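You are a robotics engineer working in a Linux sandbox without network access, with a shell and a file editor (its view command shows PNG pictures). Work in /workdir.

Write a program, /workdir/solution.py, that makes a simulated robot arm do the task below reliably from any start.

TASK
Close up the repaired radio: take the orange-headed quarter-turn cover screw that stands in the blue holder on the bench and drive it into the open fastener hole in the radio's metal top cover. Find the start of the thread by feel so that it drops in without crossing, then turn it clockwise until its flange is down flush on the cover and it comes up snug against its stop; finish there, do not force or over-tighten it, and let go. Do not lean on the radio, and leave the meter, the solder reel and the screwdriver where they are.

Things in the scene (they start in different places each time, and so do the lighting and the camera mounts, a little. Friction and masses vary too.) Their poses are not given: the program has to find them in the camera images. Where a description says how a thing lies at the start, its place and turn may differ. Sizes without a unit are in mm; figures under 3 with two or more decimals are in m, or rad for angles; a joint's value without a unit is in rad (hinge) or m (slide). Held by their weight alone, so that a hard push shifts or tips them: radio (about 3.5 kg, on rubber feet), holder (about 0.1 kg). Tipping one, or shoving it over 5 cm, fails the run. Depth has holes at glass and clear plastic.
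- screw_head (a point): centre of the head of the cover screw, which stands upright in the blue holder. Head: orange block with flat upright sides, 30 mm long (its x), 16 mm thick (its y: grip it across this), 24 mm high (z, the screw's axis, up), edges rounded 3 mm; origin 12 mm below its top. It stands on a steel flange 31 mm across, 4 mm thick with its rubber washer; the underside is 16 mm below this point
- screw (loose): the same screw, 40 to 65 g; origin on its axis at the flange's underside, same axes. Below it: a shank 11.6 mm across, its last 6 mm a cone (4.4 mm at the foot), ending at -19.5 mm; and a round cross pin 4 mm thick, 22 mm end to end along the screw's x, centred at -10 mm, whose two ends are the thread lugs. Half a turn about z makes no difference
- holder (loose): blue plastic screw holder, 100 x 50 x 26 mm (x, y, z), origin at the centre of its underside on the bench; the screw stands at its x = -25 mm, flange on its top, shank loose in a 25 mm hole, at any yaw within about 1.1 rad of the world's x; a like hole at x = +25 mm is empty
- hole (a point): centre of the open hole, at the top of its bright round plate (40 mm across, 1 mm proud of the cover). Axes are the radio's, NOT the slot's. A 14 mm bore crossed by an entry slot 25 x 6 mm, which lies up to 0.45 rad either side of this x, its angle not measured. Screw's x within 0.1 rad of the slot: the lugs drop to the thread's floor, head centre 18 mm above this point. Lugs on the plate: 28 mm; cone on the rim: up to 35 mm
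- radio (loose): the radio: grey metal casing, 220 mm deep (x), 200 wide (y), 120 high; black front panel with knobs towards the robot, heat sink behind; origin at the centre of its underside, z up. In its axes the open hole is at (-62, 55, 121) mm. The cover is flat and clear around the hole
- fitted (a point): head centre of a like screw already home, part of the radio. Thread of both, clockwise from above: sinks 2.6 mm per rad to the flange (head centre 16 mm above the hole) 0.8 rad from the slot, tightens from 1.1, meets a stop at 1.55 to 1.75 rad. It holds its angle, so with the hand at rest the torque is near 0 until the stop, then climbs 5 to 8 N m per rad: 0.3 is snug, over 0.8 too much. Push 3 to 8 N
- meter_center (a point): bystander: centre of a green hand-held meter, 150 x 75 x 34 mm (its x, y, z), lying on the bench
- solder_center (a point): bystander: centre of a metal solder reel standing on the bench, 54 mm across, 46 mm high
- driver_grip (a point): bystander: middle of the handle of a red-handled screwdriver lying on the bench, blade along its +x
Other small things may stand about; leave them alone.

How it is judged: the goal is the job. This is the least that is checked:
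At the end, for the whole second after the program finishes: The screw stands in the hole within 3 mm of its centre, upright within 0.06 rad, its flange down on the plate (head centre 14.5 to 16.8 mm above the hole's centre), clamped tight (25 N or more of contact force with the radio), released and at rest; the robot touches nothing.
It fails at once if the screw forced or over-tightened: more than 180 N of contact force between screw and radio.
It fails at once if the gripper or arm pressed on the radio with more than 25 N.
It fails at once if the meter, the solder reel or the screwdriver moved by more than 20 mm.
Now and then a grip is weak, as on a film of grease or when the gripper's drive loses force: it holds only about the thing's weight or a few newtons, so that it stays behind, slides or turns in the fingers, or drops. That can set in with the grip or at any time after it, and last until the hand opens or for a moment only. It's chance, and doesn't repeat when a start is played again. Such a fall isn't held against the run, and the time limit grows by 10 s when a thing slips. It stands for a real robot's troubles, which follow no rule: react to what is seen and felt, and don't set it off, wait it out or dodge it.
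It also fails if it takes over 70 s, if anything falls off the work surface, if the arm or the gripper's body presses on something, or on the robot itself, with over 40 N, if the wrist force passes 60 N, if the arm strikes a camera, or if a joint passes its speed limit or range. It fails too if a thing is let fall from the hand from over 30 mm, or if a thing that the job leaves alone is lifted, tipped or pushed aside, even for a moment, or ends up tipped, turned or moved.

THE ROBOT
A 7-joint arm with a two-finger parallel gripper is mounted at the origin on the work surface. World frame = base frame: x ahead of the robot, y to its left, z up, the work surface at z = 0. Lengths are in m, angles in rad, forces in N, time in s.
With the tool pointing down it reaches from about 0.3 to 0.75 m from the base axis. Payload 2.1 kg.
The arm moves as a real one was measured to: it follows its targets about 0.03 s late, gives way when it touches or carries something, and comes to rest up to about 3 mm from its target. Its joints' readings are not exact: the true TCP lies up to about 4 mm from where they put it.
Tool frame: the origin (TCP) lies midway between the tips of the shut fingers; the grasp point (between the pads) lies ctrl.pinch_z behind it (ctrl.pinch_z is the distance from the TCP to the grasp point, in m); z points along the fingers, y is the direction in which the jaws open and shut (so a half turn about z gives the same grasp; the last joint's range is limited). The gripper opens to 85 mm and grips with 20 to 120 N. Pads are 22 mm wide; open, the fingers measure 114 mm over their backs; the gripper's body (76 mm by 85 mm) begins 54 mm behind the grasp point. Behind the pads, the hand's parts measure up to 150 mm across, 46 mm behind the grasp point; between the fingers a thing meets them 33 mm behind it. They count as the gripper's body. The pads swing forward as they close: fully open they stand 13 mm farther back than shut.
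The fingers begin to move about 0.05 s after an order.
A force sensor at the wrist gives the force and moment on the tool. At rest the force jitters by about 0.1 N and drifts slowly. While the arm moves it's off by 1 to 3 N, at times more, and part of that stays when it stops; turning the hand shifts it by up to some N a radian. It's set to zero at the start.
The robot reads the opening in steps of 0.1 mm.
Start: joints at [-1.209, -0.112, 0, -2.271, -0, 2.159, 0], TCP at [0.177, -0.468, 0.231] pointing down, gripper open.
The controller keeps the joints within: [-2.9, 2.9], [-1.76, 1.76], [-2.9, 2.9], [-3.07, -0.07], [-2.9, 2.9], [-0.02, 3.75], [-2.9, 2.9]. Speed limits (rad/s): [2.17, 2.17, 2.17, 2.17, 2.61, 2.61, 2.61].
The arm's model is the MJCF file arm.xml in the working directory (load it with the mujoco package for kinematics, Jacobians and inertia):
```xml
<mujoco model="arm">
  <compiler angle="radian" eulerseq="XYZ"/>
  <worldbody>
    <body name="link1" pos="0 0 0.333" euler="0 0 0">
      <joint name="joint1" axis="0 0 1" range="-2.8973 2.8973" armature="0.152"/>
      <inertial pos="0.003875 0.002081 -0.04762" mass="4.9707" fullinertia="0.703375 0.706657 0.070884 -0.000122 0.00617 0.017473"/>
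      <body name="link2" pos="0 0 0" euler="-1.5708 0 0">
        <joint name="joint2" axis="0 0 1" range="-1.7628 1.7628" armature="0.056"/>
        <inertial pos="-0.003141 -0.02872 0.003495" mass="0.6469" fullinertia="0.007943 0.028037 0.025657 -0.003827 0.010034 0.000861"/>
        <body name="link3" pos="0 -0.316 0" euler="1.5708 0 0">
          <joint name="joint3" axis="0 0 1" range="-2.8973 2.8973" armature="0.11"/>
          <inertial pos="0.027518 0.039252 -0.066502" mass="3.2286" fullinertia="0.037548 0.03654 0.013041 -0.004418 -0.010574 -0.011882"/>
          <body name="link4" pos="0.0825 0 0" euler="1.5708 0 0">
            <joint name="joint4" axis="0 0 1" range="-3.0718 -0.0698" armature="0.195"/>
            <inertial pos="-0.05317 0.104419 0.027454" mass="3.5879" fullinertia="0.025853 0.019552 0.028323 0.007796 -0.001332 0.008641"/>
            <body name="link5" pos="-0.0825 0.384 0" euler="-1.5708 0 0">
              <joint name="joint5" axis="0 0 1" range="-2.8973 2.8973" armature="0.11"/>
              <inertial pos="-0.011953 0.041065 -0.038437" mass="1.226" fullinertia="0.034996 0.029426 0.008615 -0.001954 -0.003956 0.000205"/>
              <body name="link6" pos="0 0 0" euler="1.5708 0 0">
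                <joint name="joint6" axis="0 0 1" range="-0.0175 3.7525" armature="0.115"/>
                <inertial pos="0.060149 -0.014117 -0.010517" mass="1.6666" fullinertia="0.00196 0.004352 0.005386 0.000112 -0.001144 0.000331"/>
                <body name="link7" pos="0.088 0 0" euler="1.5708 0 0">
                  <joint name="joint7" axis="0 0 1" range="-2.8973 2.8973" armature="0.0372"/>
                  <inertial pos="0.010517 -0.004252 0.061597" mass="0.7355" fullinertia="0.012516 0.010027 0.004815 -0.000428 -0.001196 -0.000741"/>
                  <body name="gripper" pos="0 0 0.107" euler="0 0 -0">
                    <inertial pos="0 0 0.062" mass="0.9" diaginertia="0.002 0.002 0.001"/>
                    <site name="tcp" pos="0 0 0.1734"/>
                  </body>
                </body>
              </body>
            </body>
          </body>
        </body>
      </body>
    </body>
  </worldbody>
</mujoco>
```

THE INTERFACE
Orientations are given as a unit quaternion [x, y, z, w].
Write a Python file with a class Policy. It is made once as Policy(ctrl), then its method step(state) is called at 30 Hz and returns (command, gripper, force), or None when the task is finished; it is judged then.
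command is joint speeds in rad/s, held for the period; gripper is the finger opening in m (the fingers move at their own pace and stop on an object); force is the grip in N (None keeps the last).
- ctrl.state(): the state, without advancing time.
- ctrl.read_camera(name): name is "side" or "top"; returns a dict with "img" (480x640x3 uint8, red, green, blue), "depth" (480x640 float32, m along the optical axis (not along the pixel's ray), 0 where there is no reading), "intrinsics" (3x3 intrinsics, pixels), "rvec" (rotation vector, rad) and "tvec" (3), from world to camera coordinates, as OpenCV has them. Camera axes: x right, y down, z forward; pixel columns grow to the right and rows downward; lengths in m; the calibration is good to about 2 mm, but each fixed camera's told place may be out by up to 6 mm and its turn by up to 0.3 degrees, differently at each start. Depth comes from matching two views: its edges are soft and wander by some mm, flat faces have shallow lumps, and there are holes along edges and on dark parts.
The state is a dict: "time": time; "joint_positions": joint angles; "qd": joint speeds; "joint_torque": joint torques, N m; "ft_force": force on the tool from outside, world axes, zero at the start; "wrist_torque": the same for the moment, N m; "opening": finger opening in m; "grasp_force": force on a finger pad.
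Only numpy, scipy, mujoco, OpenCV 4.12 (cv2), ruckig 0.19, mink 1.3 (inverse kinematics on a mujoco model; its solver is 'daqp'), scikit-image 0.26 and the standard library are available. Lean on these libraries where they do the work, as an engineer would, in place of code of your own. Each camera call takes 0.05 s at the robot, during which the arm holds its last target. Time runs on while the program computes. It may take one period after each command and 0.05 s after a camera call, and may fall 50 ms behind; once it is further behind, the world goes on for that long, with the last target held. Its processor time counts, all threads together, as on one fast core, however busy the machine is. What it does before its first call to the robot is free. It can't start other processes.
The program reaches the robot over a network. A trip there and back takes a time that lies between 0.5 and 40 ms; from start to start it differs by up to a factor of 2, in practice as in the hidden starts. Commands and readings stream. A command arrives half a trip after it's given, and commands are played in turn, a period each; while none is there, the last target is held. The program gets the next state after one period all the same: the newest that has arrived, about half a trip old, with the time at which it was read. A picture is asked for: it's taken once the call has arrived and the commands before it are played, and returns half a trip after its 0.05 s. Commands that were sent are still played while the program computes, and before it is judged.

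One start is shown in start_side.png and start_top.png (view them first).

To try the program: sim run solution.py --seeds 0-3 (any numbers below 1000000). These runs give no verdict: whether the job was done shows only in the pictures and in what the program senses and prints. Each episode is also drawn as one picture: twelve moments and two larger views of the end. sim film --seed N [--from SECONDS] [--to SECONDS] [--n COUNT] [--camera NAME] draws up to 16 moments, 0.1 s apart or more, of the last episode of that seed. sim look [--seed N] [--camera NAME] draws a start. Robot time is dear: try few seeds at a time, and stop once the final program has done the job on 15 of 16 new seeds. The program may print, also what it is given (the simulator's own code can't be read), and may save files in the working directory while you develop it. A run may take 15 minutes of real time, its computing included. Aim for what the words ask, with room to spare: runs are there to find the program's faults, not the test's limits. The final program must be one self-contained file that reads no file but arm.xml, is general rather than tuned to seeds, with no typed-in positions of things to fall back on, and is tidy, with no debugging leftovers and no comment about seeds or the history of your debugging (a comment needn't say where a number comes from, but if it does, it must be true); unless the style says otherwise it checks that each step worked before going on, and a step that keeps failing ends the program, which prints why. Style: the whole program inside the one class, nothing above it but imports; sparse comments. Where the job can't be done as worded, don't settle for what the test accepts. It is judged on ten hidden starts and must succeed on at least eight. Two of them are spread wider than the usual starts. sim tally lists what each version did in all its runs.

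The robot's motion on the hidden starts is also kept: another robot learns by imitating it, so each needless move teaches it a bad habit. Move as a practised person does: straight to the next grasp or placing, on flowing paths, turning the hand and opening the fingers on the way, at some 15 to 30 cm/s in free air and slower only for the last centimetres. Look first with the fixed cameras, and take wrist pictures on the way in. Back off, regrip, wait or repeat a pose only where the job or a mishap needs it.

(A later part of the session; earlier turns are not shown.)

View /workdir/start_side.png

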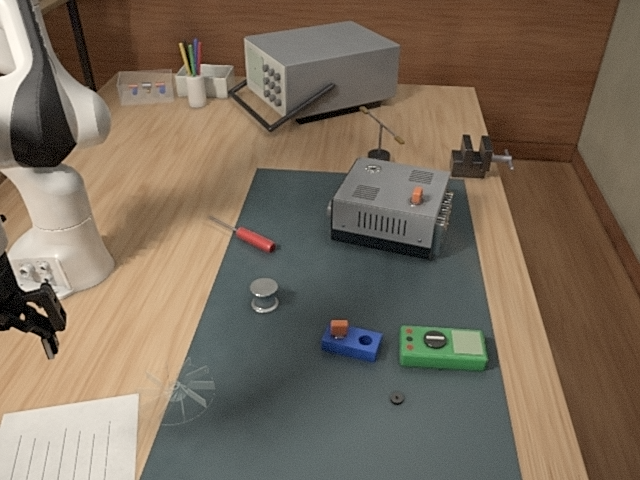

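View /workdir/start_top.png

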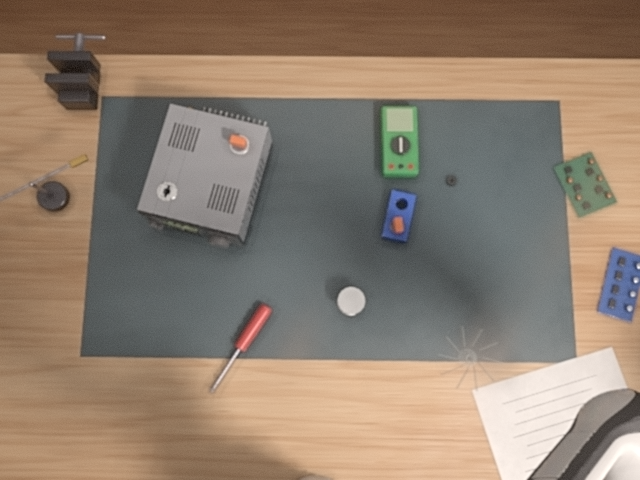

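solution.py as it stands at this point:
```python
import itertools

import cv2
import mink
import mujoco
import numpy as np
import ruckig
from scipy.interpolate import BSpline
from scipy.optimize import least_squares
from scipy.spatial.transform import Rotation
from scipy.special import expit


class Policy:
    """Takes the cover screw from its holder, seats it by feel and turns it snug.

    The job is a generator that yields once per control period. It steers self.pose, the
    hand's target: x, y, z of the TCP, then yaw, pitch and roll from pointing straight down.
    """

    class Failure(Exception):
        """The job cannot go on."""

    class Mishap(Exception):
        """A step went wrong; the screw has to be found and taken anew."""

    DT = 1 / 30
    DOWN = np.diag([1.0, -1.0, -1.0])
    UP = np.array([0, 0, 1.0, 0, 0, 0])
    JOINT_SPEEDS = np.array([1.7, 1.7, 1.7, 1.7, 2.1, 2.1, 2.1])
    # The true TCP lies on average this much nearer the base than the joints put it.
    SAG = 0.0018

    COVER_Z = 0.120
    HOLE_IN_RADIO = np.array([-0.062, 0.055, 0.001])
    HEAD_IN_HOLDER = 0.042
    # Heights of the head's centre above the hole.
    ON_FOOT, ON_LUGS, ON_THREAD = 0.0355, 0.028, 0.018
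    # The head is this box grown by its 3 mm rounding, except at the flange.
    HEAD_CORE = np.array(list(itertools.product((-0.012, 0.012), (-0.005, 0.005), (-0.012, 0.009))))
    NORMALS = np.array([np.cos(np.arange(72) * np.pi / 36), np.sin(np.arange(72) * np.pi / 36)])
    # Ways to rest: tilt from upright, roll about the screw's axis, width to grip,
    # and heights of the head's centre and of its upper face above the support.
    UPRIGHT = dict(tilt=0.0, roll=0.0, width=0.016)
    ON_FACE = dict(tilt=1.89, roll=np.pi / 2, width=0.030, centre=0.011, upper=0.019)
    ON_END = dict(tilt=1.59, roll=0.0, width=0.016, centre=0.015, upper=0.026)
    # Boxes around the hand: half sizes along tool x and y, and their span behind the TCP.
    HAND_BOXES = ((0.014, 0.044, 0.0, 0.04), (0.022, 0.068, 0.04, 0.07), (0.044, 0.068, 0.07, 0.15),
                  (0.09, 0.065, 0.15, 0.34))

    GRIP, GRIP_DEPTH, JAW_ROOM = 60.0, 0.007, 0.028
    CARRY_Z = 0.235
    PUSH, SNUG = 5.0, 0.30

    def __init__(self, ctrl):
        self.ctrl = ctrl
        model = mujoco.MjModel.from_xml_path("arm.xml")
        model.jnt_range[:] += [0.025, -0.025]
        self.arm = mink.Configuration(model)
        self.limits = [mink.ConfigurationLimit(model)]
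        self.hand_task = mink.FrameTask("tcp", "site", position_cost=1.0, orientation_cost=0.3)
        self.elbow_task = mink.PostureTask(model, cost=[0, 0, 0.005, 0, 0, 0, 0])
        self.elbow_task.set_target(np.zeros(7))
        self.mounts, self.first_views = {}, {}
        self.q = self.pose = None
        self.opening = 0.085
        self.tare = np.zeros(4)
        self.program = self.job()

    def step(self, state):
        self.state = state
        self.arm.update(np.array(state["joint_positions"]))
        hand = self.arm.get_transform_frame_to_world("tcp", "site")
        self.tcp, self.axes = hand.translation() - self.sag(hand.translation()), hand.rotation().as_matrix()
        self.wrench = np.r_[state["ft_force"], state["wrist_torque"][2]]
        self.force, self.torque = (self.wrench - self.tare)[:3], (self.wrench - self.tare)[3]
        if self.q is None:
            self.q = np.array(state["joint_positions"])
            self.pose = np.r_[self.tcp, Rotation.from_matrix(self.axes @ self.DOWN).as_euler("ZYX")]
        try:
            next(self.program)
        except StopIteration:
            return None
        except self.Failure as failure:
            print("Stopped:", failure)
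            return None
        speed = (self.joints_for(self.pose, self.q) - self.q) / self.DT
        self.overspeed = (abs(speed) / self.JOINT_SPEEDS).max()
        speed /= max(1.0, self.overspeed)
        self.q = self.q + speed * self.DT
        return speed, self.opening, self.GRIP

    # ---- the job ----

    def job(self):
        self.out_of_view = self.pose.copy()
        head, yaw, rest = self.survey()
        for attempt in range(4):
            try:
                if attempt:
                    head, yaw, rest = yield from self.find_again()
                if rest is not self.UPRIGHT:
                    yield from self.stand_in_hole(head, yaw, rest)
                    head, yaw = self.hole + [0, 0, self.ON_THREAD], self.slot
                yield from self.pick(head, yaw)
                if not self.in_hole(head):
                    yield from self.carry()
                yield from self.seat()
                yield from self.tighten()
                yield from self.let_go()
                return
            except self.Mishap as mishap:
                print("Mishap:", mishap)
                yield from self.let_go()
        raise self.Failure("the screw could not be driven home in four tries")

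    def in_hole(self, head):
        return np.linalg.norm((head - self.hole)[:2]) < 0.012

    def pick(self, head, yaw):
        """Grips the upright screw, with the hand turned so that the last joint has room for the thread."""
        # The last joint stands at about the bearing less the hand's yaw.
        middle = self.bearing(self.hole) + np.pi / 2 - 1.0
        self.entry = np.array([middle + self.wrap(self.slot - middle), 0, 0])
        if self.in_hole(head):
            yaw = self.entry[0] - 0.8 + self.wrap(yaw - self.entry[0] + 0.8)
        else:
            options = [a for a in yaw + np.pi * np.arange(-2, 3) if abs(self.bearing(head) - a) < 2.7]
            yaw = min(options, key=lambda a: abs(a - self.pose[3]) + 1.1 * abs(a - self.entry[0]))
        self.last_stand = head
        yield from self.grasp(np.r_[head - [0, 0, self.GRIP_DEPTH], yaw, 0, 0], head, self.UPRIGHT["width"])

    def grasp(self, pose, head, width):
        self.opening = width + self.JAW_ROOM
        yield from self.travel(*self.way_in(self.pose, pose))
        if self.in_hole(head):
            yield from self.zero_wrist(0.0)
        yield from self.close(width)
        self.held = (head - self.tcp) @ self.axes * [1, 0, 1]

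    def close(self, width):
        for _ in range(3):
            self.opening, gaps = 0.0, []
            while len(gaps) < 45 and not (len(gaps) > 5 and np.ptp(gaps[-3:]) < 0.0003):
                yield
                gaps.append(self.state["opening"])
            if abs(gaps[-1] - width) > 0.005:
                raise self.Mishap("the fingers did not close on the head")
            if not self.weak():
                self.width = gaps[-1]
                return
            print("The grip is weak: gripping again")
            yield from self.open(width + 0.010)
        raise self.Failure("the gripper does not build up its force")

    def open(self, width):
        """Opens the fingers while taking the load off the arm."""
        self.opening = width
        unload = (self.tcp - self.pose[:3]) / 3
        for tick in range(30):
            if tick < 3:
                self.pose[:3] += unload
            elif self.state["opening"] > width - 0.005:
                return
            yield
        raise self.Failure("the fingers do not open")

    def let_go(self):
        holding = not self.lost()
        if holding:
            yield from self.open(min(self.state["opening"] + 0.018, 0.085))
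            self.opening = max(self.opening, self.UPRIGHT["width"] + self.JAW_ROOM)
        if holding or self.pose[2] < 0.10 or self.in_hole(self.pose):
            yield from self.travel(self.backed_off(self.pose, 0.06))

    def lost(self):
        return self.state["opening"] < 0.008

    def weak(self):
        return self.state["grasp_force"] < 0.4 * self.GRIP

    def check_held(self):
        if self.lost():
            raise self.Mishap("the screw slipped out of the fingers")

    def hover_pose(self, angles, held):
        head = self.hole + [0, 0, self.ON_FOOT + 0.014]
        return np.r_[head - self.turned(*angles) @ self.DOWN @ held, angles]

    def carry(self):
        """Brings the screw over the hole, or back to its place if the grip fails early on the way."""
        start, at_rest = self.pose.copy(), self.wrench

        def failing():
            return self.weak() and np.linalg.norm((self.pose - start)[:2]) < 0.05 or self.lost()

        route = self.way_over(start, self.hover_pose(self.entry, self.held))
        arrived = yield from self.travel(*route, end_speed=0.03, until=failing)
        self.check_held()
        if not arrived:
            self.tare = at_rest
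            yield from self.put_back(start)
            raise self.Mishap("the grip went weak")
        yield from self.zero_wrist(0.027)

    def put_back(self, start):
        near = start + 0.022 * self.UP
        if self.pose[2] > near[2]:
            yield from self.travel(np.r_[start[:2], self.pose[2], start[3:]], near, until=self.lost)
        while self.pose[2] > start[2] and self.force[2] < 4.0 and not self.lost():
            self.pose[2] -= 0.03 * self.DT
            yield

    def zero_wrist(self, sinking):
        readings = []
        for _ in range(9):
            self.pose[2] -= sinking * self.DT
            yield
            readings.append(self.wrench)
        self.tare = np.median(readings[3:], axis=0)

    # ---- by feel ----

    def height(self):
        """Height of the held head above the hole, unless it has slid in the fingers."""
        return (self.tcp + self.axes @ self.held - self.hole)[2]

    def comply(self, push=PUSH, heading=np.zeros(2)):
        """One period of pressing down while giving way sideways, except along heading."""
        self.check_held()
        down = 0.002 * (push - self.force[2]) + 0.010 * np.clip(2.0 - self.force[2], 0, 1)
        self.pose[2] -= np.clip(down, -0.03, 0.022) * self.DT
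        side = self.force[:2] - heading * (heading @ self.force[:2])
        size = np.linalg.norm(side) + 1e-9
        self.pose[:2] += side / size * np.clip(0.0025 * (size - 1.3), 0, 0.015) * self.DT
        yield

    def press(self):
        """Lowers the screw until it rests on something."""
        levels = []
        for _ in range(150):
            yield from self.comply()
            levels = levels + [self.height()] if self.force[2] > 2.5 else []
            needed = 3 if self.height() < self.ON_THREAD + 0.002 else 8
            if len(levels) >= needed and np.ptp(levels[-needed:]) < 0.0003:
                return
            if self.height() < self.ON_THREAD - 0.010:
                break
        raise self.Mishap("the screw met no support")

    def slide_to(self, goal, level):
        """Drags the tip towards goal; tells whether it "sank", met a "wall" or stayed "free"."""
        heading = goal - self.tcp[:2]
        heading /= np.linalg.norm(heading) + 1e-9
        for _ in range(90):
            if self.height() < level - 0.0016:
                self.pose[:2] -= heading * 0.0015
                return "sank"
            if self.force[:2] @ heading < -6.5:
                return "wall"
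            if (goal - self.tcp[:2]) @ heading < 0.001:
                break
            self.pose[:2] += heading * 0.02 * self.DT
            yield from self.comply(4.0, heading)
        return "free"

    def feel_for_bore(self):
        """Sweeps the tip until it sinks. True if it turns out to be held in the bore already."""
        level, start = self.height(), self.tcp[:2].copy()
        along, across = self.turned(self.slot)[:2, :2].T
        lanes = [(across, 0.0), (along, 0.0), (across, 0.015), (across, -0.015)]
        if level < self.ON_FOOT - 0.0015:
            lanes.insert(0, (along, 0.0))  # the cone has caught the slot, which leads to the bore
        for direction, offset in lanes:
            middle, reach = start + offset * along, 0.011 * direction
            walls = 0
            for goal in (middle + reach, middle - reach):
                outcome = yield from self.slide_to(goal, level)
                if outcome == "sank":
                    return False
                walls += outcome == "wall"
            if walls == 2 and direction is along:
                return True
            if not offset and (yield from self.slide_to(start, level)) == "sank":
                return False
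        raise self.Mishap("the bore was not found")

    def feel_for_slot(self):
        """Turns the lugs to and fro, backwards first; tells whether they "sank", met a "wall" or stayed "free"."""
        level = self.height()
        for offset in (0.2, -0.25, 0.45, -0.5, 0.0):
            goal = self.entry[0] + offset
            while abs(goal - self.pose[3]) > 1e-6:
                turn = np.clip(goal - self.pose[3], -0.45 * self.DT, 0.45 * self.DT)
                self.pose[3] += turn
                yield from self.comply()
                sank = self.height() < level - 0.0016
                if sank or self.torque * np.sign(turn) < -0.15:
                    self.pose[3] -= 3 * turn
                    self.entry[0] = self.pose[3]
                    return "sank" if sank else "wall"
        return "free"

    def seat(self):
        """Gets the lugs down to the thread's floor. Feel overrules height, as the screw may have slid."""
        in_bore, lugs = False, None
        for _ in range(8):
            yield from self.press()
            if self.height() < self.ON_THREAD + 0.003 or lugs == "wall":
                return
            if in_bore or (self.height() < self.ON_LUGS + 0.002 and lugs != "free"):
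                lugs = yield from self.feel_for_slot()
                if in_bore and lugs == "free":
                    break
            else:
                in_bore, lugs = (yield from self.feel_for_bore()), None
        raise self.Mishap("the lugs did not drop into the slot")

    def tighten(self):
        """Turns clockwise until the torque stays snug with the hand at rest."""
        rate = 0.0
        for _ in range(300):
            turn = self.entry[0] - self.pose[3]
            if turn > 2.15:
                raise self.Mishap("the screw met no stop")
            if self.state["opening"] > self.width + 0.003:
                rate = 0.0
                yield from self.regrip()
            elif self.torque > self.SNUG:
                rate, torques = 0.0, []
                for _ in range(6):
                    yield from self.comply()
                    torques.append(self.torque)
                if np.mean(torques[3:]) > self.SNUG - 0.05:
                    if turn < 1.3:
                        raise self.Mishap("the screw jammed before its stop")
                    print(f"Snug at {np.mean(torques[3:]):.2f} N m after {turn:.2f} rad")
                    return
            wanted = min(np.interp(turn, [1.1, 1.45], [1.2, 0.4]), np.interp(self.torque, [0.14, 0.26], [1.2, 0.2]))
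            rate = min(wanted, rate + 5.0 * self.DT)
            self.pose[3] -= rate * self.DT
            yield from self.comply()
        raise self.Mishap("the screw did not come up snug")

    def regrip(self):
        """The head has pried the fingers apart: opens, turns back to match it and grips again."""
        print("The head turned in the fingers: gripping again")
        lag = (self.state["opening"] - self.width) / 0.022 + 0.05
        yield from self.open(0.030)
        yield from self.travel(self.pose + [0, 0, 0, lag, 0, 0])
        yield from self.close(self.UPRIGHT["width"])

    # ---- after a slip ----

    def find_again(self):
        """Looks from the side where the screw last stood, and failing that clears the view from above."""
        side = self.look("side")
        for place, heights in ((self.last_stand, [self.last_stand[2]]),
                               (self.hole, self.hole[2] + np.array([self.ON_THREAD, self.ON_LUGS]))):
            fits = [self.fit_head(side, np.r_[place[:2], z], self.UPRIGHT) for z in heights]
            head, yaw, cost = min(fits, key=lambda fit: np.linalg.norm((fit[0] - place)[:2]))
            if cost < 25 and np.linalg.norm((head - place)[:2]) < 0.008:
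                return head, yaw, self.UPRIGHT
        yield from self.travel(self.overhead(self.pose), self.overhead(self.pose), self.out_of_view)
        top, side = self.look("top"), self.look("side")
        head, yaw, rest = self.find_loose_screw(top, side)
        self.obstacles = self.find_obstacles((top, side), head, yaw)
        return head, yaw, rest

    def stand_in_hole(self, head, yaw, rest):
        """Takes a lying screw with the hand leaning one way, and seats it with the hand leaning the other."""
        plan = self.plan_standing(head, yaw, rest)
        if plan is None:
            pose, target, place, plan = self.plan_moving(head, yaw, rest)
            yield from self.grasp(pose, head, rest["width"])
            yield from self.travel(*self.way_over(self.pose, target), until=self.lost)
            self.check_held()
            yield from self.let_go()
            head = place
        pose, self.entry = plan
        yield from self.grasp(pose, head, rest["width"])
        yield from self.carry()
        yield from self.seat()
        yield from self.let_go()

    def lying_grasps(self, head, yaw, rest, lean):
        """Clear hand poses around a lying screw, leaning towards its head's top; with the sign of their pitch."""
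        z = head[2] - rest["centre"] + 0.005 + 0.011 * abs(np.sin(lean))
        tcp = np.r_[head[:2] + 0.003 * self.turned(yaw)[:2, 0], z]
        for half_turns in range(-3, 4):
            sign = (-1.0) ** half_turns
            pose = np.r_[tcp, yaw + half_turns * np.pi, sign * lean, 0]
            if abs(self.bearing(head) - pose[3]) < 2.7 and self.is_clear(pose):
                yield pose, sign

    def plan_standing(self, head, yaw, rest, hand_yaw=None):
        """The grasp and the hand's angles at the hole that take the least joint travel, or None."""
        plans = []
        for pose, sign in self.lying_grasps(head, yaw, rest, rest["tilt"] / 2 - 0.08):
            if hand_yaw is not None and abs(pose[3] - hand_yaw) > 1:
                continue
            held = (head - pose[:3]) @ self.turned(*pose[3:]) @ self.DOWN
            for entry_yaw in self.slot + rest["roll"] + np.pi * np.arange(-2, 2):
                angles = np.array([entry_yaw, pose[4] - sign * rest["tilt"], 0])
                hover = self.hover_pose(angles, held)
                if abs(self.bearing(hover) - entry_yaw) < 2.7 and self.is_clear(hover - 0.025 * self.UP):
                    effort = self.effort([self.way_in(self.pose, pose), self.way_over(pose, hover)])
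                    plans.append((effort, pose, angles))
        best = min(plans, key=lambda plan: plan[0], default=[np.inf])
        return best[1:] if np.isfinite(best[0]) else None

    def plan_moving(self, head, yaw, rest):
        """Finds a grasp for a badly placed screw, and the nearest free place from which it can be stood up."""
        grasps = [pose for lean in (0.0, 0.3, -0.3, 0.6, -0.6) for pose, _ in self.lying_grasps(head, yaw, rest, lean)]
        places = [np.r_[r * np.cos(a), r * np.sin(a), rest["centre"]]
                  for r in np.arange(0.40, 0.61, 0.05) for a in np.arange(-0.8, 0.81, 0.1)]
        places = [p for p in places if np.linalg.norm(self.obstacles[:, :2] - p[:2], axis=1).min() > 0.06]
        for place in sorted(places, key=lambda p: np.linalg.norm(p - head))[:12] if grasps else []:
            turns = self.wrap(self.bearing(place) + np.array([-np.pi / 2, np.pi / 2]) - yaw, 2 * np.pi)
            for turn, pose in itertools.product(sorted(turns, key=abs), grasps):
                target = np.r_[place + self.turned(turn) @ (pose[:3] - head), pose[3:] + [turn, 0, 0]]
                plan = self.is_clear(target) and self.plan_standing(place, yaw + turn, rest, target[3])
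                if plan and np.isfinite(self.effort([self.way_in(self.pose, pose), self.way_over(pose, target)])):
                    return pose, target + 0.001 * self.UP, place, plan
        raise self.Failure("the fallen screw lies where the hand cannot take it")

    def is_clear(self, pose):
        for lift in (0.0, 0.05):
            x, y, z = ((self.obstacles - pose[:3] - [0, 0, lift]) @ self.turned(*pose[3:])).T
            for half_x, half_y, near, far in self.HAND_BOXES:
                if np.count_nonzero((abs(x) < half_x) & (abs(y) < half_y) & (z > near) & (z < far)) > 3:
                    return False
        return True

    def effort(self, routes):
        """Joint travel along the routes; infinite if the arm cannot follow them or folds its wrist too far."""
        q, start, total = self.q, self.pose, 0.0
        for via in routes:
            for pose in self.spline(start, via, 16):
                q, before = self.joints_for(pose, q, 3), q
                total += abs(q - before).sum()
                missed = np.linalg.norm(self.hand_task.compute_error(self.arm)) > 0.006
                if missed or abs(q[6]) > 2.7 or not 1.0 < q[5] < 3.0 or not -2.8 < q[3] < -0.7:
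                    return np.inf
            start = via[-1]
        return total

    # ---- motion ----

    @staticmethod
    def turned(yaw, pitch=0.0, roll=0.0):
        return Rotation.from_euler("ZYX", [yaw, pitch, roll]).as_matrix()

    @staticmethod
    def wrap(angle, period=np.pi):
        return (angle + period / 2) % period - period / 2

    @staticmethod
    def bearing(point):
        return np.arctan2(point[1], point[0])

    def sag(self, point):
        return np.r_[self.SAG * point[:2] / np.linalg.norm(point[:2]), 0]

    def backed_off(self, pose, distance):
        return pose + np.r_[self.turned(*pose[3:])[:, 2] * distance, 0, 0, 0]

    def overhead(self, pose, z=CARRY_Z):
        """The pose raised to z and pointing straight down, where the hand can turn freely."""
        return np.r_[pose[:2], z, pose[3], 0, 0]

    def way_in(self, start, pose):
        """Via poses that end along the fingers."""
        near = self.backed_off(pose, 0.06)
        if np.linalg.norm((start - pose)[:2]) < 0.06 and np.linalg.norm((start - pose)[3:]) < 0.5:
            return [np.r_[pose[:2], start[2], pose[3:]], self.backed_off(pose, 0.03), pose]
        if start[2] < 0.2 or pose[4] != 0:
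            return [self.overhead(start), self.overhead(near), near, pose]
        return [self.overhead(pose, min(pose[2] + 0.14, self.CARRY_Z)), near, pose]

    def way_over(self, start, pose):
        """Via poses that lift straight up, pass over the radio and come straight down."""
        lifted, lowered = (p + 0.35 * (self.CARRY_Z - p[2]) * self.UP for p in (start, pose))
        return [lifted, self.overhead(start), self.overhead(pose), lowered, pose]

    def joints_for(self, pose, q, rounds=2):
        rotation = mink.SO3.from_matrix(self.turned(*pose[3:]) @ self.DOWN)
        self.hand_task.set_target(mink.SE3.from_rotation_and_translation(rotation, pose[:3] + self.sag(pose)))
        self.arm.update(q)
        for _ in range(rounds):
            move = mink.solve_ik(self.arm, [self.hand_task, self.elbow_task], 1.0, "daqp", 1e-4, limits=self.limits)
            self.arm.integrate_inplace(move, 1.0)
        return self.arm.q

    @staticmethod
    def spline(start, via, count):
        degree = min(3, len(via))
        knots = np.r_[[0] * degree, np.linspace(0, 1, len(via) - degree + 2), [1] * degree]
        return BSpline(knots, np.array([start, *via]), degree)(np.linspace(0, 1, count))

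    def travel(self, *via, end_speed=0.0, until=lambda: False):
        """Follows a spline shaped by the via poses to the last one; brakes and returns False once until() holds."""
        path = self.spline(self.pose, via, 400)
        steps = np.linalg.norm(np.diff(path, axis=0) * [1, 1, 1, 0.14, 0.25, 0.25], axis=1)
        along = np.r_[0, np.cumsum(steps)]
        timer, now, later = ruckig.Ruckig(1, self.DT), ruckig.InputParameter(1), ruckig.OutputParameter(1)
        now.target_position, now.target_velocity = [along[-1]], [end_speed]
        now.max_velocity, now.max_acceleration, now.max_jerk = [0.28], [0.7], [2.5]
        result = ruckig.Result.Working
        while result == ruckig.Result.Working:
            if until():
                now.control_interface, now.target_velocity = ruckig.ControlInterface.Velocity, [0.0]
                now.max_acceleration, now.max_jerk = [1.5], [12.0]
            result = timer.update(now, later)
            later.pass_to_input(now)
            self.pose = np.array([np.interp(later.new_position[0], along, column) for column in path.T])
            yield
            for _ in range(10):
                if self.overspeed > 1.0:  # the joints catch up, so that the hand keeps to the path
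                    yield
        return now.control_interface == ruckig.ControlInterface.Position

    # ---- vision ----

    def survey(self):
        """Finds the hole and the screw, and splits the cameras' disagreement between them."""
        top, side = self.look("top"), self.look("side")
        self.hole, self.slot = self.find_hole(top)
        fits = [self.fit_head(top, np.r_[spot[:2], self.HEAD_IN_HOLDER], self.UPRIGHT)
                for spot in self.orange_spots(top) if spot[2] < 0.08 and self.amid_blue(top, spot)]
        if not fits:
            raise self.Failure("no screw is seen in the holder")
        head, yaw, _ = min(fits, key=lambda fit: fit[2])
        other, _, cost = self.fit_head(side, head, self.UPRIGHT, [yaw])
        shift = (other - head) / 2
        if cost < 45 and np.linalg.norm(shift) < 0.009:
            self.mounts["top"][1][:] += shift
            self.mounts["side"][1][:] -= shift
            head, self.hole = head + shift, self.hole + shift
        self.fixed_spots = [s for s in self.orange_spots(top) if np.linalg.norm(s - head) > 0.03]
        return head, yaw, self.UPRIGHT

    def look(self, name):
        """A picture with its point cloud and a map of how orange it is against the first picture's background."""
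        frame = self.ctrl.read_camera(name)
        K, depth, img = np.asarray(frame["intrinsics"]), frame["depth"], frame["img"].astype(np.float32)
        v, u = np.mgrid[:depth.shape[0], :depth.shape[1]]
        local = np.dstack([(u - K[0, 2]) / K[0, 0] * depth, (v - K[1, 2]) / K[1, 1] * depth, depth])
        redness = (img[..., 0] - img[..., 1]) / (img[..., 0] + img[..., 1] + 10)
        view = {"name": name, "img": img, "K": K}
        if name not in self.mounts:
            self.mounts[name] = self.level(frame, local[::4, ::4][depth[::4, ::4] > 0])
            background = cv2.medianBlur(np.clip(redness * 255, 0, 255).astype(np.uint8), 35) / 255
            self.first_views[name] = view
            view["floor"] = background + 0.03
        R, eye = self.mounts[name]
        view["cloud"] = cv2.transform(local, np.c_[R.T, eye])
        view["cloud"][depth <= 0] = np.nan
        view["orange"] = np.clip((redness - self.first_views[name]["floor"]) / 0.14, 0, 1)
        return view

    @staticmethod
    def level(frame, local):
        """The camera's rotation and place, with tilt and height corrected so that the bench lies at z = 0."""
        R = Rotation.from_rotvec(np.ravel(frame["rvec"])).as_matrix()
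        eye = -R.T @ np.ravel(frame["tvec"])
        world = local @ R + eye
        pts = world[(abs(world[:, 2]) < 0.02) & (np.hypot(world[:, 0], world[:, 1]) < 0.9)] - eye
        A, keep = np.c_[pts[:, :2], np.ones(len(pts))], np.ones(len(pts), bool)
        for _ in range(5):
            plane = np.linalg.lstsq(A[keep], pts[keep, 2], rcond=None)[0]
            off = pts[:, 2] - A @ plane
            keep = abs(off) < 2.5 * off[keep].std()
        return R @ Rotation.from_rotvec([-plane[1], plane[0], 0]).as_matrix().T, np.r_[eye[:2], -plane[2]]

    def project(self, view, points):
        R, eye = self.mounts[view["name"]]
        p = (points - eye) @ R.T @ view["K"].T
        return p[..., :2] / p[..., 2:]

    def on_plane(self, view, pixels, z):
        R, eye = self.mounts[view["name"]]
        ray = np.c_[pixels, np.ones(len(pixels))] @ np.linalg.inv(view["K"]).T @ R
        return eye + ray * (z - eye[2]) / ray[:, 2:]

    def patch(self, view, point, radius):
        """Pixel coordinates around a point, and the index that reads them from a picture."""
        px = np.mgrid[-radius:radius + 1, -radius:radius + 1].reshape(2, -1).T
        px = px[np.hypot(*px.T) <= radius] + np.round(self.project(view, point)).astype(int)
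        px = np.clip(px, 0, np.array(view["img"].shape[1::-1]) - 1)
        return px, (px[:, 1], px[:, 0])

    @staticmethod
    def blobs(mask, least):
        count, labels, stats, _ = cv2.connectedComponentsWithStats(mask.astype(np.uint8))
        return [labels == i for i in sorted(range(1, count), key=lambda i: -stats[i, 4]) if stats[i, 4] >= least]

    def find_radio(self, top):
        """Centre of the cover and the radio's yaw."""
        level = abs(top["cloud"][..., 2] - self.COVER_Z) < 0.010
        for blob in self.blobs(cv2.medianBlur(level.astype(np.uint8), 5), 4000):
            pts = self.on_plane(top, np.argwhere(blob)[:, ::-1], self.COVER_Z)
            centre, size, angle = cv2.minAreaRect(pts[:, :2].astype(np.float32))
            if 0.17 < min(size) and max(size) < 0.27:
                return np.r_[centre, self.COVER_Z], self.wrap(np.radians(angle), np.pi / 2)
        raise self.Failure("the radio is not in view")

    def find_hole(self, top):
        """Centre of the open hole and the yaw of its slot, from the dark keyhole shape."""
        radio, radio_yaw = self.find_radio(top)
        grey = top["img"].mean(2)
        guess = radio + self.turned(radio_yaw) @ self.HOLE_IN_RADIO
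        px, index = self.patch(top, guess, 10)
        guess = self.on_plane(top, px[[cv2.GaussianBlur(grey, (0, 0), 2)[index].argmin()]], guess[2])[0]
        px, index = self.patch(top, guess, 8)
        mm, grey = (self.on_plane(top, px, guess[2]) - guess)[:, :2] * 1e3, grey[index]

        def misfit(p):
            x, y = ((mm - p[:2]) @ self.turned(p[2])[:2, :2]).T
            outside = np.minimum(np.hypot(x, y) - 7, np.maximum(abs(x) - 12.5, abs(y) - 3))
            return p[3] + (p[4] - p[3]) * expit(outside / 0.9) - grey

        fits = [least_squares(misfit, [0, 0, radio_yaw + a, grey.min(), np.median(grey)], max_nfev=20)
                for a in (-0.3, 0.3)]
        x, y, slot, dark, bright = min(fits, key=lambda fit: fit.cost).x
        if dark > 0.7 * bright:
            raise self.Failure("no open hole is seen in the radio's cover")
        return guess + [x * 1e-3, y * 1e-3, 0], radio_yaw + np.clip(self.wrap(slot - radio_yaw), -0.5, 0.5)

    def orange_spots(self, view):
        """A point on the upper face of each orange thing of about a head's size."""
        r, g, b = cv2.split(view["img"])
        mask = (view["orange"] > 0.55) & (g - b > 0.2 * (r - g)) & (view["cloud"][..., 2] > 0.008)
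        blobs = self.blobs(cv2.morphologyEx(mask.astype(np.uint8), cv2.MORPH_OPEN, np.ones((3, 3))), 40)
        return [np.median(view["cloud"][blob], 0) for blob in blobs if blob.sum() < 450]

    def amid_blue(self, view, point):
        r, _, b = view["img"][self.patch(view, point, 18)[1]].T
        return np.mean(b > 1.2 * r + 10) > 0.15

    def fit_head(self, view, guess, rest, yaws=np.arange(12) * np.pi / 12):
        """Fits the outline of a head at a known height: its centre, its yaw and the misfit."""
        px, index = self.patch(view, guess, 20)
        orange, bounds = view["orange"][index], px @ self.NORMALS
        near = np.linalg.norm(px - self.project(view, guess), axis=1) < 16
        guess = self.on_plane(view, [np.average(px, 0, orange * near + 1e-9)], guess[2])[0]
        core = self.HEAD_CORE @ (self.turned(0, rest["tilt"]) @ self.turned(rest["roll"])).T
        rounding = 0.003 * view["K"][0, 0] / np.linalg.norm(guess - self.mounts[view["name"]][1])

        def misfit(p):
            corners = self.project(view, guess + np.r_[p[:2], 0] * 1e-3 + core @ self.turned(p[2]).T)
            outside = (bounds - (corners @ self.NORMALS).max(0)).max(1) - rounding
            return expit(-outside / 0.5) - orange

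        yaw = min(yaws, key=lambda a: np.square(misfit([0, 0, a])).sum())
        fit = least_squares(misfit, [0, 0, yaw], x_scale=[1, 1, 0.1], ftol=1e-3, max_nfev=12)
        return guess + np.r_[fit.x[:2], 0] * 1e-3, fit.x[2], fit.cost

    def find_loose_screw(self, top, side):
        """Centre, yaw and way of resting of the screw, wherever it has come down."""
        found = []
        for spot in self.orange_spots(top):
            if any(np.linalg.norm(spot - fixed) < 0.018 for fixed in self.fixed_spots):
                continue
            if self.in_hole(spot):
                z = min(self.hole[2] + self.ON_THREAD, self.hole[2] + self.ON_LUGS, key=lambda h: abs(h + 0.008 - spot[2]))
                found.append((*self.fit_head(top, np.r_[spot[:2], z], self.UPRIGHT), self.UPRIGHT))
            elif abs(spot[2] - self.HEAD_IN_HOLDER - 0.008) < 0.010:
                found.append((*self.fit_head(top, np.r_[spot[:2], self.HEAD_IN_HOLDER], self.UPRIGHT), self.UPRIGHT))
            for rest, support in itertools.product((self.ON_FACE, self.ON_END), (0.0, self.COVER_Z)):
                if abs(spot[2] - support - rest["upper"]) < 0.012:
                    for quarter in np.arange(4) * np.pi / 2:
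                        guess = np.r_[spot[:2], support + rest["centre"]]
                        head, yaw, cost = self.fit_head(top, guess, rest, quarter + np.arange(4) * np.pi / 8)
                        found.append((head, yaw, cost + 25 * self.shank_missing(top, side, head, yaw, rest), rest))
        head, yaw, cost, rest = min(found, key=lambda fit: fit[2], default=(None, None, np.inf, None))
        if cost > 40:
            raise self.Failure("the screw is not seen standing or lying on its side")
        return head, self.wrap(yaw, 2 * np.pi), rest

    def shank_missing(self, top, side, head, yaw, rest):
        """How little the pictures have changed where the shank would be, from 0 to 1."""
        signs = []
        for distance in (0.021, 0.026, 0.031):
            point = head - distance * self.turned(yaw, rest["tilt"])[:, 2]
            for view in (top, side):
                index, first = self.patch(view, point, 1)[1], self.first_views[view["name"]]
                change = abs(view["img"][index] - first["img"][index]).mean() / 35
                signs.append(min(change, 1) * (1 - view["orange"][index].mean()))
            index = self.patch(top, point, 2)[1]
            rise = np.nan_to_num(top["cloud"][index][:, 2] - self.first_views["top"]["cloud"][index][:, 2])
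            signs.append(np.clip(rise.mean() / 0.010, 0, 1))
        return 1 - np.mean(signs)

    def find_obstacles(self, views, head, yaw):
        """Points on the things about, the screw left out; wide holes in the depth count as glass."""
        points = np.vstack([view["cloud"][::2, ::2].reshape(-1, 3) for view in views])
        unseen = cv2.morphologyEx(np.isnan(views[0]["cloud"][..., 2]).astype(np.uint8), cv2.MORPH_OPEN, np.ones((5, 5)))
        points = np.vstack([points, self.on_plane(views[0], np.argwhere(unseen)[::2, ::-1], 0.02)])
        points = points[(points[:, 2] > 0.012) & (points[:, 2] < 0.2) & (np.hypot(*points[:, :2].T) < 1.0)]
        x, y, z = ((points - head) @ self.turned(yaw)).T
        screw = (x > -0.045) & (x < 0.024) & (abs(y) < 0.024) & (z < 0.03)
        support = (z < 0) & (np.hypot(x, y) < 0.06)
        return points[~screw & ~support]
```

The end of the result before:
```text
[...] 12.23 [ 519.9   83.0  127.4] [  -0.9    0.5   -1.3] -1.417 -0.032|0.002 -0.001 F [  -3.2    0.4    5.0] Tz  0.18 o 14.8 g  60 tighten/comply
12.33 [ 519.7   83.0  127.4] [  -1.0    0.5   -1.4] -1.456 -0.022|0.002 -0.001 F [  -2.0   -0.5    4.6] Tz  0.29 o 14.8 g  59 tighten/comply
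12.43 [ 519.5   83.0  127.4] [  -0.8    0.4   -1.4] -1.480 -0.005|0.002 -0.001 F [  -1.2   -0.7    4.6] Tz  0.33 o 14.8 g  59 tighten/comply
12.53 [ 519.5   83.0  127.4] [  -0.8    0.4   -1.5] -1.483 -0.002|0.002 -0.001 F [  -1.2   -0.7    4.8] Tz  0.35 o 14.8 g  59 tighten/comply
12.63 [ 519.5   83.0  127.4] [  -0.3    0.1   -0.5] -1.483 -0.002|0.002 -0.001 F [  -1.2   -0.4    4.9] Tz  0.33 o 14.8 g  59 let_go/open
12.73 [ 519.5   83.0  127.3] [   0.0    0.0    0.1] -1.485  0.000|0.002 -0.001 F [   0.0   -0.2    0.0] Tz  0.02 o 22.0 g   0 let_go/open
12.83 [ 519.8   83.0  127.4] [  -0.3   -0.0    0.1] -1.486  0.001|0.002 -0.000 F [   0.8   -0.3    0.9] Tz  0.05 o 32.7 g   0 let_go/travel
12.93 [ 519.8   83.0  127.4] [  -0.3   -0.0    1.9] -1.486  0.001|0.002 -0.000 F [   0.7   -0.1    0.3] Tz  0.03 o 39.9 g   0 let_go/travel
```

```bash
cd /workdir; python - <<'E'
s=open('/workdir/solution.py').read()
def R(a,b):
    global s
    assert s.count(a)==1,a
    s=s.replace(a,b)
a=s.index("    def carry(");b=s.index("    def zero_wrist")
s=s[:a]+'''    def carry(self):
        """Brings the screw over the hole; if the grip fails early on the way, sets it back and grips again."""
        start, self.tare = self.pose.copy(), self.wrench
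        route = self.way_over(start, self.hover_pose(self.entry, self.held))

        def failing():
            return self.lost() or (self.weak() and np.linalg.norm((self.pose - start)[:2]) < 0.05)

        for _ in range(3):
            arrived = yield from self.travel(*route, end_speed=0.03, until=failing)
            self.check_held()
            if arrived:
                yield from self.zero_wrist(0.027)
                return
            print("The grip went weak: setting the screw back")
            yield from self.set_back(start)
            yield from self.regrip(start)
        raise self.Failure("the grip keeps failing")

    def set_back(self, start):
        near = start + 0.022 * self.UP
        if self.pose[2] > near[2]:
            yield from self.travel(np.r_[start[:2], self.pose[2], start[3:]], near, until=self.lost)
        while self.pose[2] > start[2] and self.force[2] < 4.0:
            self.check_held()
            self.pose[2] -= 0.03 * self.DT
            yield

'''+s[b:]
a=s.index("    def regrip(");b=s.index("    # ---- after a slip")
s=s[:a]+s[b:]
R('''    def let_go(self):''','''    def regrip(self, pose, room=0.015):
        yield from self.open(self.width + room)
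        yield from self.travel(pose)
        yield from self.close(self.width)

    def let_go(self):''')
R('''                rate = 0.0
                yield from self.regrip()
''','''                print("The head turned in the fingers: gripping again")
                rate, lag = 0.0, (self.state["opening"] - self.width) / 0.022 + 0.05
                yield from self.regrip(np.r_[self.tcp, self.pose[3] + lag, 0, 0])
            elif self.q[6] > 2.86:
                print("The last joint is at its end: gripping again half a turn back")
                rate, self.entry[0] = 0.0, self.entry[0] + np.pi
                yield from self.regrip(np.r_[self.tcp, self.pose[3] + np.pi, 0, 0], 2 * self.JAW_ROOM)
''')
a=s.index("    def feel_for_slot(");b=s.index("    def seat(")
s=s[:a]+'''    def twist_to(self, yaw, level=-np.inf):
        """Turns the pressed screw to yaw; tells whether it "sank", met a "wall" or stayed "free"."""
        while abs(yaw - self.pose[3]) > 1e-6:
            turn = np.clip(yaw - self.pose[3], -0.45 * self.DT, 0.45 * self.DT)
            self.pose[3] += turn
            yield from self.comply()
            if self.height() < level - 0.0016:
                return "sank"
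            if self.torque * np.sign(turn) < -0.15:
                self.pose[3] -= 3 * turn
                return "wall"
        return "free"

    def feel_for_slot(self):
        """Turns the lugs to and fro on the plate, backwards first, and takes where they drop as the entry."""
        level = self.height()
        for offset in (0.2, -0.25, 0.45, -0.5, 0.0):
            sense = np.sign(self.entry[0] + offset - self.pose[3])
            outcome = yield from self.twist_to(self.entry[0] + offset, level)
            if outcome == "sank":  # at the slot's edge: its middle lies a little farther on
                yield from self.twist_to(self.pose[3] + 0.09 * sense)
            if outcome != "free":
                self.entry[0] = self.pose[3]
                break
        return outcome

'''+s[b:]
R("np.pi / 2 - 1.0\n","np.pi / 2 - 0.95\n")
R("""        for blob in self.blobs(cv2.medianBlur(level.astype(np.uint8), 5), 4000):""","""        level = cv2.morphologyEx(cv2.medianBlur(level.astype(np.uint8), 5), cv2.MORPH_OPEN, np.ones((7, 7)))
        for blob in self.blobs(level, 4000):""")
R("""                z = min(self.hole[2] + self.ON_THREAD, self.hole[2] + self.ON_LUGS, key=lambda h: abs(h + 0.008 - spot[2]))
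""","""                z = self.hole[2] + min(self.ON_THREAD, self.ON_LUGS, key=lambda h: abs(self.hole[2] + h + 0.008 - spot[2]))
""")
R("""            if self.in_hole(spot):
                z = self.hole[2] + min(self.ON_THREAD, self.ON_LUGS, key=lambda h: abs(self.hole[2] + h + 0.008 - spot[2]))
                found.append((*self.fit_head(top, np.r_[spot[:2], z], self.UPRIGHT), self.UPRIGHT))
            elif abs(spot[2] - self.HEAD_IN_HOLDER - 0.008) < 0.010:
                found.append((*self.fit_head(top, np.r_[spot[:2], self.HEAD_IN_HOLDER], self.UPRIGHT), self.UPRIGHT))
""","""            z = min(self.standing_heights(spot), key=lambda height: abs(height + 0.008 - spot[2]))
            if abs(z + 0.008 - spot[2]) < 0.010:
                found.append((*self.fit_head(top, np.r_[spot[:2], z], self.UPRIGHT), self.UPRIGHT))
""")
R("""        for place, heights in ((self.last_stand, [self.last_stand[2]]),
                               (self.hole, self.hole[2] + np.array([self.ON_THREAD, self.ON_LUGS]))):
            fits = [self.fit_head(side, np.r_[place[:2], z], self.UPRIGHT) for z in heights]
""","""        for place in (self.last_stand, self.hole):
            fits = [self.fit_head(side, np.r_[place[:2], z], self.UPRIGHT) for z in self.standing_heights(place)]
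""")
R("""    def stand_in_hole(""","""    def standing_heights(self, place):
        return self.hole[2] + np.array([self.ON_THREAD, self.ON_LUGS]) if self.in_hole(place) else [self.HEAD_IN_HOLDER]

    def stand_in_hole(""")
open('/workdir/solution.py','w').write(s)
E
mk(){ (cat solution.py p_dev.py p_inj2.py; echo "$2") > $1.py; }
mk i1 "PH='carry';DL=.45;OP=.0157;OFF=0;SL=.3"; sim run i1.py --seeds 50-51|grep -v drawn
mk i2 "PH='tighten';DL=1.;OP=.020;OFF=0;SL=0"; sed -i 's/self.q\[6\] > 2.86/self.q[6] > 1.2/' i2.py; sim run i2.py --seeds 52|grep -v drawn
mk i3 "PH='none';DL=0;OP=0;OFF=0;SL=0"; python - <<'E'
s=open('/workdir/i3.py').read()
s=s.replace("            if turn > 2.15:","            if turn > 2.15 or (turn>.5 and not hasattr(self,'zz') and not setattr(self,'zz',1)):")
open('/workdir/i3.py','w').write(s)
E
sim run i3.py --seeds 53-54|grep -v drawn
(cat solution.py p_dev.py p_inj.py; echo "INJ=lambda r:r.uniform(.6,.8);NN=7") > inj.py; sim run inj.py --seeds 55-59 | grep -v drawn
```

```text
seed 50: ran (15.79 s)
  peaks (forces smoothed over 0.04 s; joint_speed as a share of its limit): {'wrist_N': 6.69, 'joint_speed': 0.46}
  printed:
    log/22546_6261.pkl
    err 0.16305210303667217 -0.3
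    The grip went weak: setting the screw back
    Snug at 0.33 N m after 1.68 rad
seed 51: ran (19.96 s)
  peaks (forces smoothed over 0.04 s; joint_speed as a share of its limit): {'wrist_N': 6.87, 'joint_speed': 0.46}
  printed:
    log/22546_6262.pkl
    err 1.6122393966198503 0.3
    The grip went weak: setting the screw back
    Snug at 0.32 N m after 1.79 rad
2 run
seed 52: ran (15.54 s)
  peaks (forces smoothed over 0.04 s; joint_speed as a share of its limit): {'wrist_N': 7.21, 'joint_speed': 0.77}
  printed:
    log/22574_7851.pkl
    err 1.9868417742457183 0
    The last joint is at its end: gripping again half a turn back
    Snug at 0.31 N m after 1.71 rad
1 run
seed 53: ran (22.23 s, 0.07 s of it while the program computed)
  peaks (forces smoothed over 0.04 s; joint_speed as a share of its limit): {'wrist_N': 7.83, 'joint_speed': 0.46}
  printed:
    log/22597_8652.pkl
    err 1.6648133671122853 0
    Mishap: the screw met no stop
    Snug at 0.31 N m after 1.73 rad
seed 54: ran (21.82 s, 0.07 s of it while the program computed)
  peaks (forces smoothed over 0.04 s; joint_speed as a share of its limit): {'wrist_N': 8.06, 'joint_speed': 0.46}
  printed:
    log/22597_8653.pkl
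    err 4.631075705248879 0
    Mishap: the screw met no stop
    Snug at 0.30 N m after 1.71 rad
2 run
seed 55: stopped at 4.41 s: the program stopped with an error, or used up its computing time (4.41 s)
  peaks (forces smoothed over 0.04 s; joint_speed as a share of its limit): {'wrist_N': 2.65, 'joint_speed': 0.3}
  printed:
    Traceback (most recent call last):
      File "/workdir/inj.py", line 107, in job
        yield from self.carry()
      File "/workdir/inj.py", line 205, in carry
        self.check_held()
        ~~~~~~~~~~~~~~~^^
      File "/workdir/inj.py", line 189, in check_held
        raise self.Mishap("the screw slipped out of the fingers")
    program.Policy.Mishap: the screw slipped out of the fingers
    
    During handling of the above exception, another exception occurred:
    
    Traceback (most recent call last):
      File "/workdir/inj.py", line 750, in step
        r=super().step(st)
      File "/workdir/inj.py", line 735, in step
        try: r=super().step(st)
               ~~~~~~~~~~~~^^^^
      File "/workdir/inj.py", line 81, in step
        next(self.program)
        ~~~~^^^^^^^^^^^^^^
      File "/workdir/inj.py", line 114, in job
        yield from self.let_go()
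      File "/workdir/inj.py", line 178, in let_go
        if holding or self.pose[2] < 0.10 or self.in_hole(self.pose):
                                             ~~~~~~~~~~~~^^^^^^^^^^^
      File "/workdir/inj.py", line 118, in in_hole
        return np.linalg.norm((head - self.hole)[:2]) < 0.012
                               ~~~~~^~~~~~~~~~~
    ValueError: operands could not be broadcast together with shapes (6,) (3,) 
    log/22631_10600.pkl
    INJECT 3.9667 [ 0.44963795 -0.14655691  0.13885041]
    Mishap: the screw slipped out of the fingers
seed 56: stopped at 4.23 s: the program stopped with an error, or used up its computing time (4.23 s, 0.05 s of it while the program computed)
  peaks (forces smoothed over 0.04 s; joint_speed as a share of its limit): {'wrist_N': 3.13, 'joint_speed': 0.28}
  printed:
    Traceback (most recent call last):
      File "/workdir/inj.py", line 107, in job
        yield from self.carry()
      File "/workdir/inj.py", line 205, in carry
        self.check_held()
        ~~~~~~~~~~~~~~~^^
      File "/workdir/inj.py", line 189, in check_held
        raise self.Mishap("the screw slipped out of the fingers")
    program.Policy.Mishap: the screw slipped out of the fingers
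    
    During handling of the above exception, another exception occurred:
    
    Traceback (most recent call last):
      File "/workdir/inj.py", line 750, in step
        r=super().step(st)
      File "/workdir/inj.py", line 735, in step
        try: r=super().step(st)
               ~~~~~~~~~~~~^^^^
      File "/workdir/inj.py", line 81, in step
        next(self.program)
        ~~~~^^^^^^^^^^^^^^
      File "/workdir/inj.py", line 114, in job
        yield from self.let_go()
      File "/workdir/inj.py", line 178, in let_go
        if holding or self.pose[2] < 0.10 or self.in_hole(self.pose):
                                             ~~~~~~~~~~~~^^^^^^^^^^^
      File "/workdir/inj.py", line 118, in in_hole
        return np.linalg.norm((head - self.hole)[:2]) < 0.012
                               ~~~~~^~~~~~~~~~~
    ValueError: operands could not be broadcast together with shapes (6,) (3,) 
    log/22631_10601.pkl
    INJECT 3.7833 [ 0.47722298 -0.23642186  0.1506217 ]
    Mishap: the screw slipped out of the fingers
seed 57: stopped at 4.08 s: the program stopped with an error, or used up its computing time (4.08 s)
  peaks (forces smoothed over 0.04 s; joint_speed as a share of its limit): {'wrist_N': 3.01, 'joint_speed': 0.31}
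  printed:
    Traceback (most recent call last):
      File "/workdir/inj.py", line 107, in job
        yield from self.carry()
      File "/workdir/inj.py", line 205, in carry
        self.check_held()
        ~~~~~~~~~~~~~~~^^
      File "/workdir/inj.py", line 189, in check_held
        raise self.Mishap("the screw slipped out of the fingers")
    program.Policy.Mishap: the screw slipped out of the fingers
    
    During handling of the above exception, another exception occurred:
    
    Traceback (most recent call last):
      File "/workdir/inj.py", line 750, in step
        r=super().step(st)
      File "/workdir/inj.py", line 735, in step
        try: r=super().step(st)
               ~~~~~~~~~~~~^^^^
      File "/workdir/inj.py", line 81, in step
        next(self.program)
        ~~~~^^^^^^^^^^^^^^
      File "/workdir/inj.py", line 114, in job
        yield from self.let_go()
      File "/workdir/inj.py", line 178, in let_go
        if holding or self.pose[2] < 0.10 or self.in_hole(self.pose):
                                             ~~~~~~~~~~~~^^^^^^^^^^^
      File "/workdir/inj.py", line 118, in in_hole
        return np.linalg.norm((head - self.hole)[:2]) < 0.012
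                               ~~~~~^~~~~~~~~~~
    ValueError: operands could not be broadcast together with shapes (6,) (3,) 
    log/22631_10606.pkl
    INJECT 3.6417 [ 0.4134977  -0.22071041  0.14787353]
    Mishap: the screw slipped out of the fingers
seed 58: stopped at 4.27 s: the program stopped with an error, or used up its computing time (4.27 s)
  peaks (forces smoothed over 0.04 s; joint_speed as a share of its limit): {'wrist_N': 2.96, 'joint_speed': 0.3}
  printed:
    Traceback (most recent call last):
      File "/workdir/inj.py", line 107, in job
        yield from self.carry()
      File "/workdir/inj.py", line 205, in carry
        self.check_held()
        ~~~~~~~~~~~~~~~^^
      File "/workdir/inj.py", line 189, in check_held
        raise self.Mishap("the screw slipped out of the fingers")
    program.Policy.Mishap: the screw slipped out of the fingers
    
    During handling of the above exception, another exception occurred:
    
    Traceback (most recent call last):
      File "/workdir/inj.py", line 750, in step
        r=super().step(st)
      File "/workdir/inj.py", line 735, in step
        try: r=super().step(st)
               ~~~~~~~~~~~~^^^^
      File "/workdir/inj.py", line 81, in step
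        next(self.program)
        ~~~~^^^^^^^^^^^^^^
      File "/workdir/inj.py", line 114, in job
        yield from self.let_go()
      File "/workdir/inj.py", line 178, in let_go
        if holding or self.pose[2] < 0.10 or self.in_hole(self.pose):
                                             ~~~~~~~~~~~~^^^^^^^^^^^
      File "/workdir/inj.py", line 118, in in_hole
        return np.linalg.norm((head - self.hole)[:2]) < 0.012
                               ~~~~~^~~~~~~~~~~
    ValueError: operands could not be broadcast together with shapes (6,) (3,) 
    log/22631_10603.pkl
    INJECT 3.8167 [ 0.44596881 -0.20120829  0.09977779]
    Mishap: the screw slipped out of the fingers
seed 59: stopped at 3.87 s: the program stopped with an error, or used up its computing time (3.87 s)
  peaks (forces smoothed over 0.04 s; joint_speed as a share of its limit): {'wrist_N': 2.65, 'joint_speed': 0.57}
  printed:
    Traceback (most recent call last):
      File "/workdir/inj.py", line 107, in job
        yield from self.carry()
      File "/workdir/inj.py", line 205, in carry
        self.check_held()
        ~~~~~~~~~~~~~~~^^
      File "/workdir/inj.py", line 189, in check_held
        raise self.Mishap("the screw slipped out of the fingers")
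    program.Policy.Mishap: the screw slipped out of the fingers
    
    During handling of the above exception, another exception occurred:
    
    Traceback (most recent call last):
      File "/workdir/inj.py", line 750, in step
        r=super().step(st)
      File "/workdir/inj.py", line 735, in step
        try: r=super().step(st)
               ~~~~~~~~~~~~^^^^
      File "/workdir/inj.py", line 81, in step
        next(self.program)
        ~~~~^^^^^^^^^^^^^^
      File "/workdir/inj.py", line 114, in job
        yield from self.let_go()
      File "/workdir/inj.py", line 178, in let_go
        if holding or self.pose[2] < 0.10 or self.in_hole(self.pose):
                                             ~~~~~~~~~~~~^^^^^^^^^^^
      File "/workdir/inj.py", line 118, in in_hole
        return np.linalg.norm((head - self.hole)[:2]) < 0.012
                               ~~~~~^~~~~~~~~~~
    ValueError: operands could not be broadcast together with shapes (6,) (3,) 
    log/22638_11008.pkl
    INJECT 3.4167 [ 0.39510188 -0.30868192  0.14503709]
    Mishap: the screw slipped out of the fingers
5 run
```

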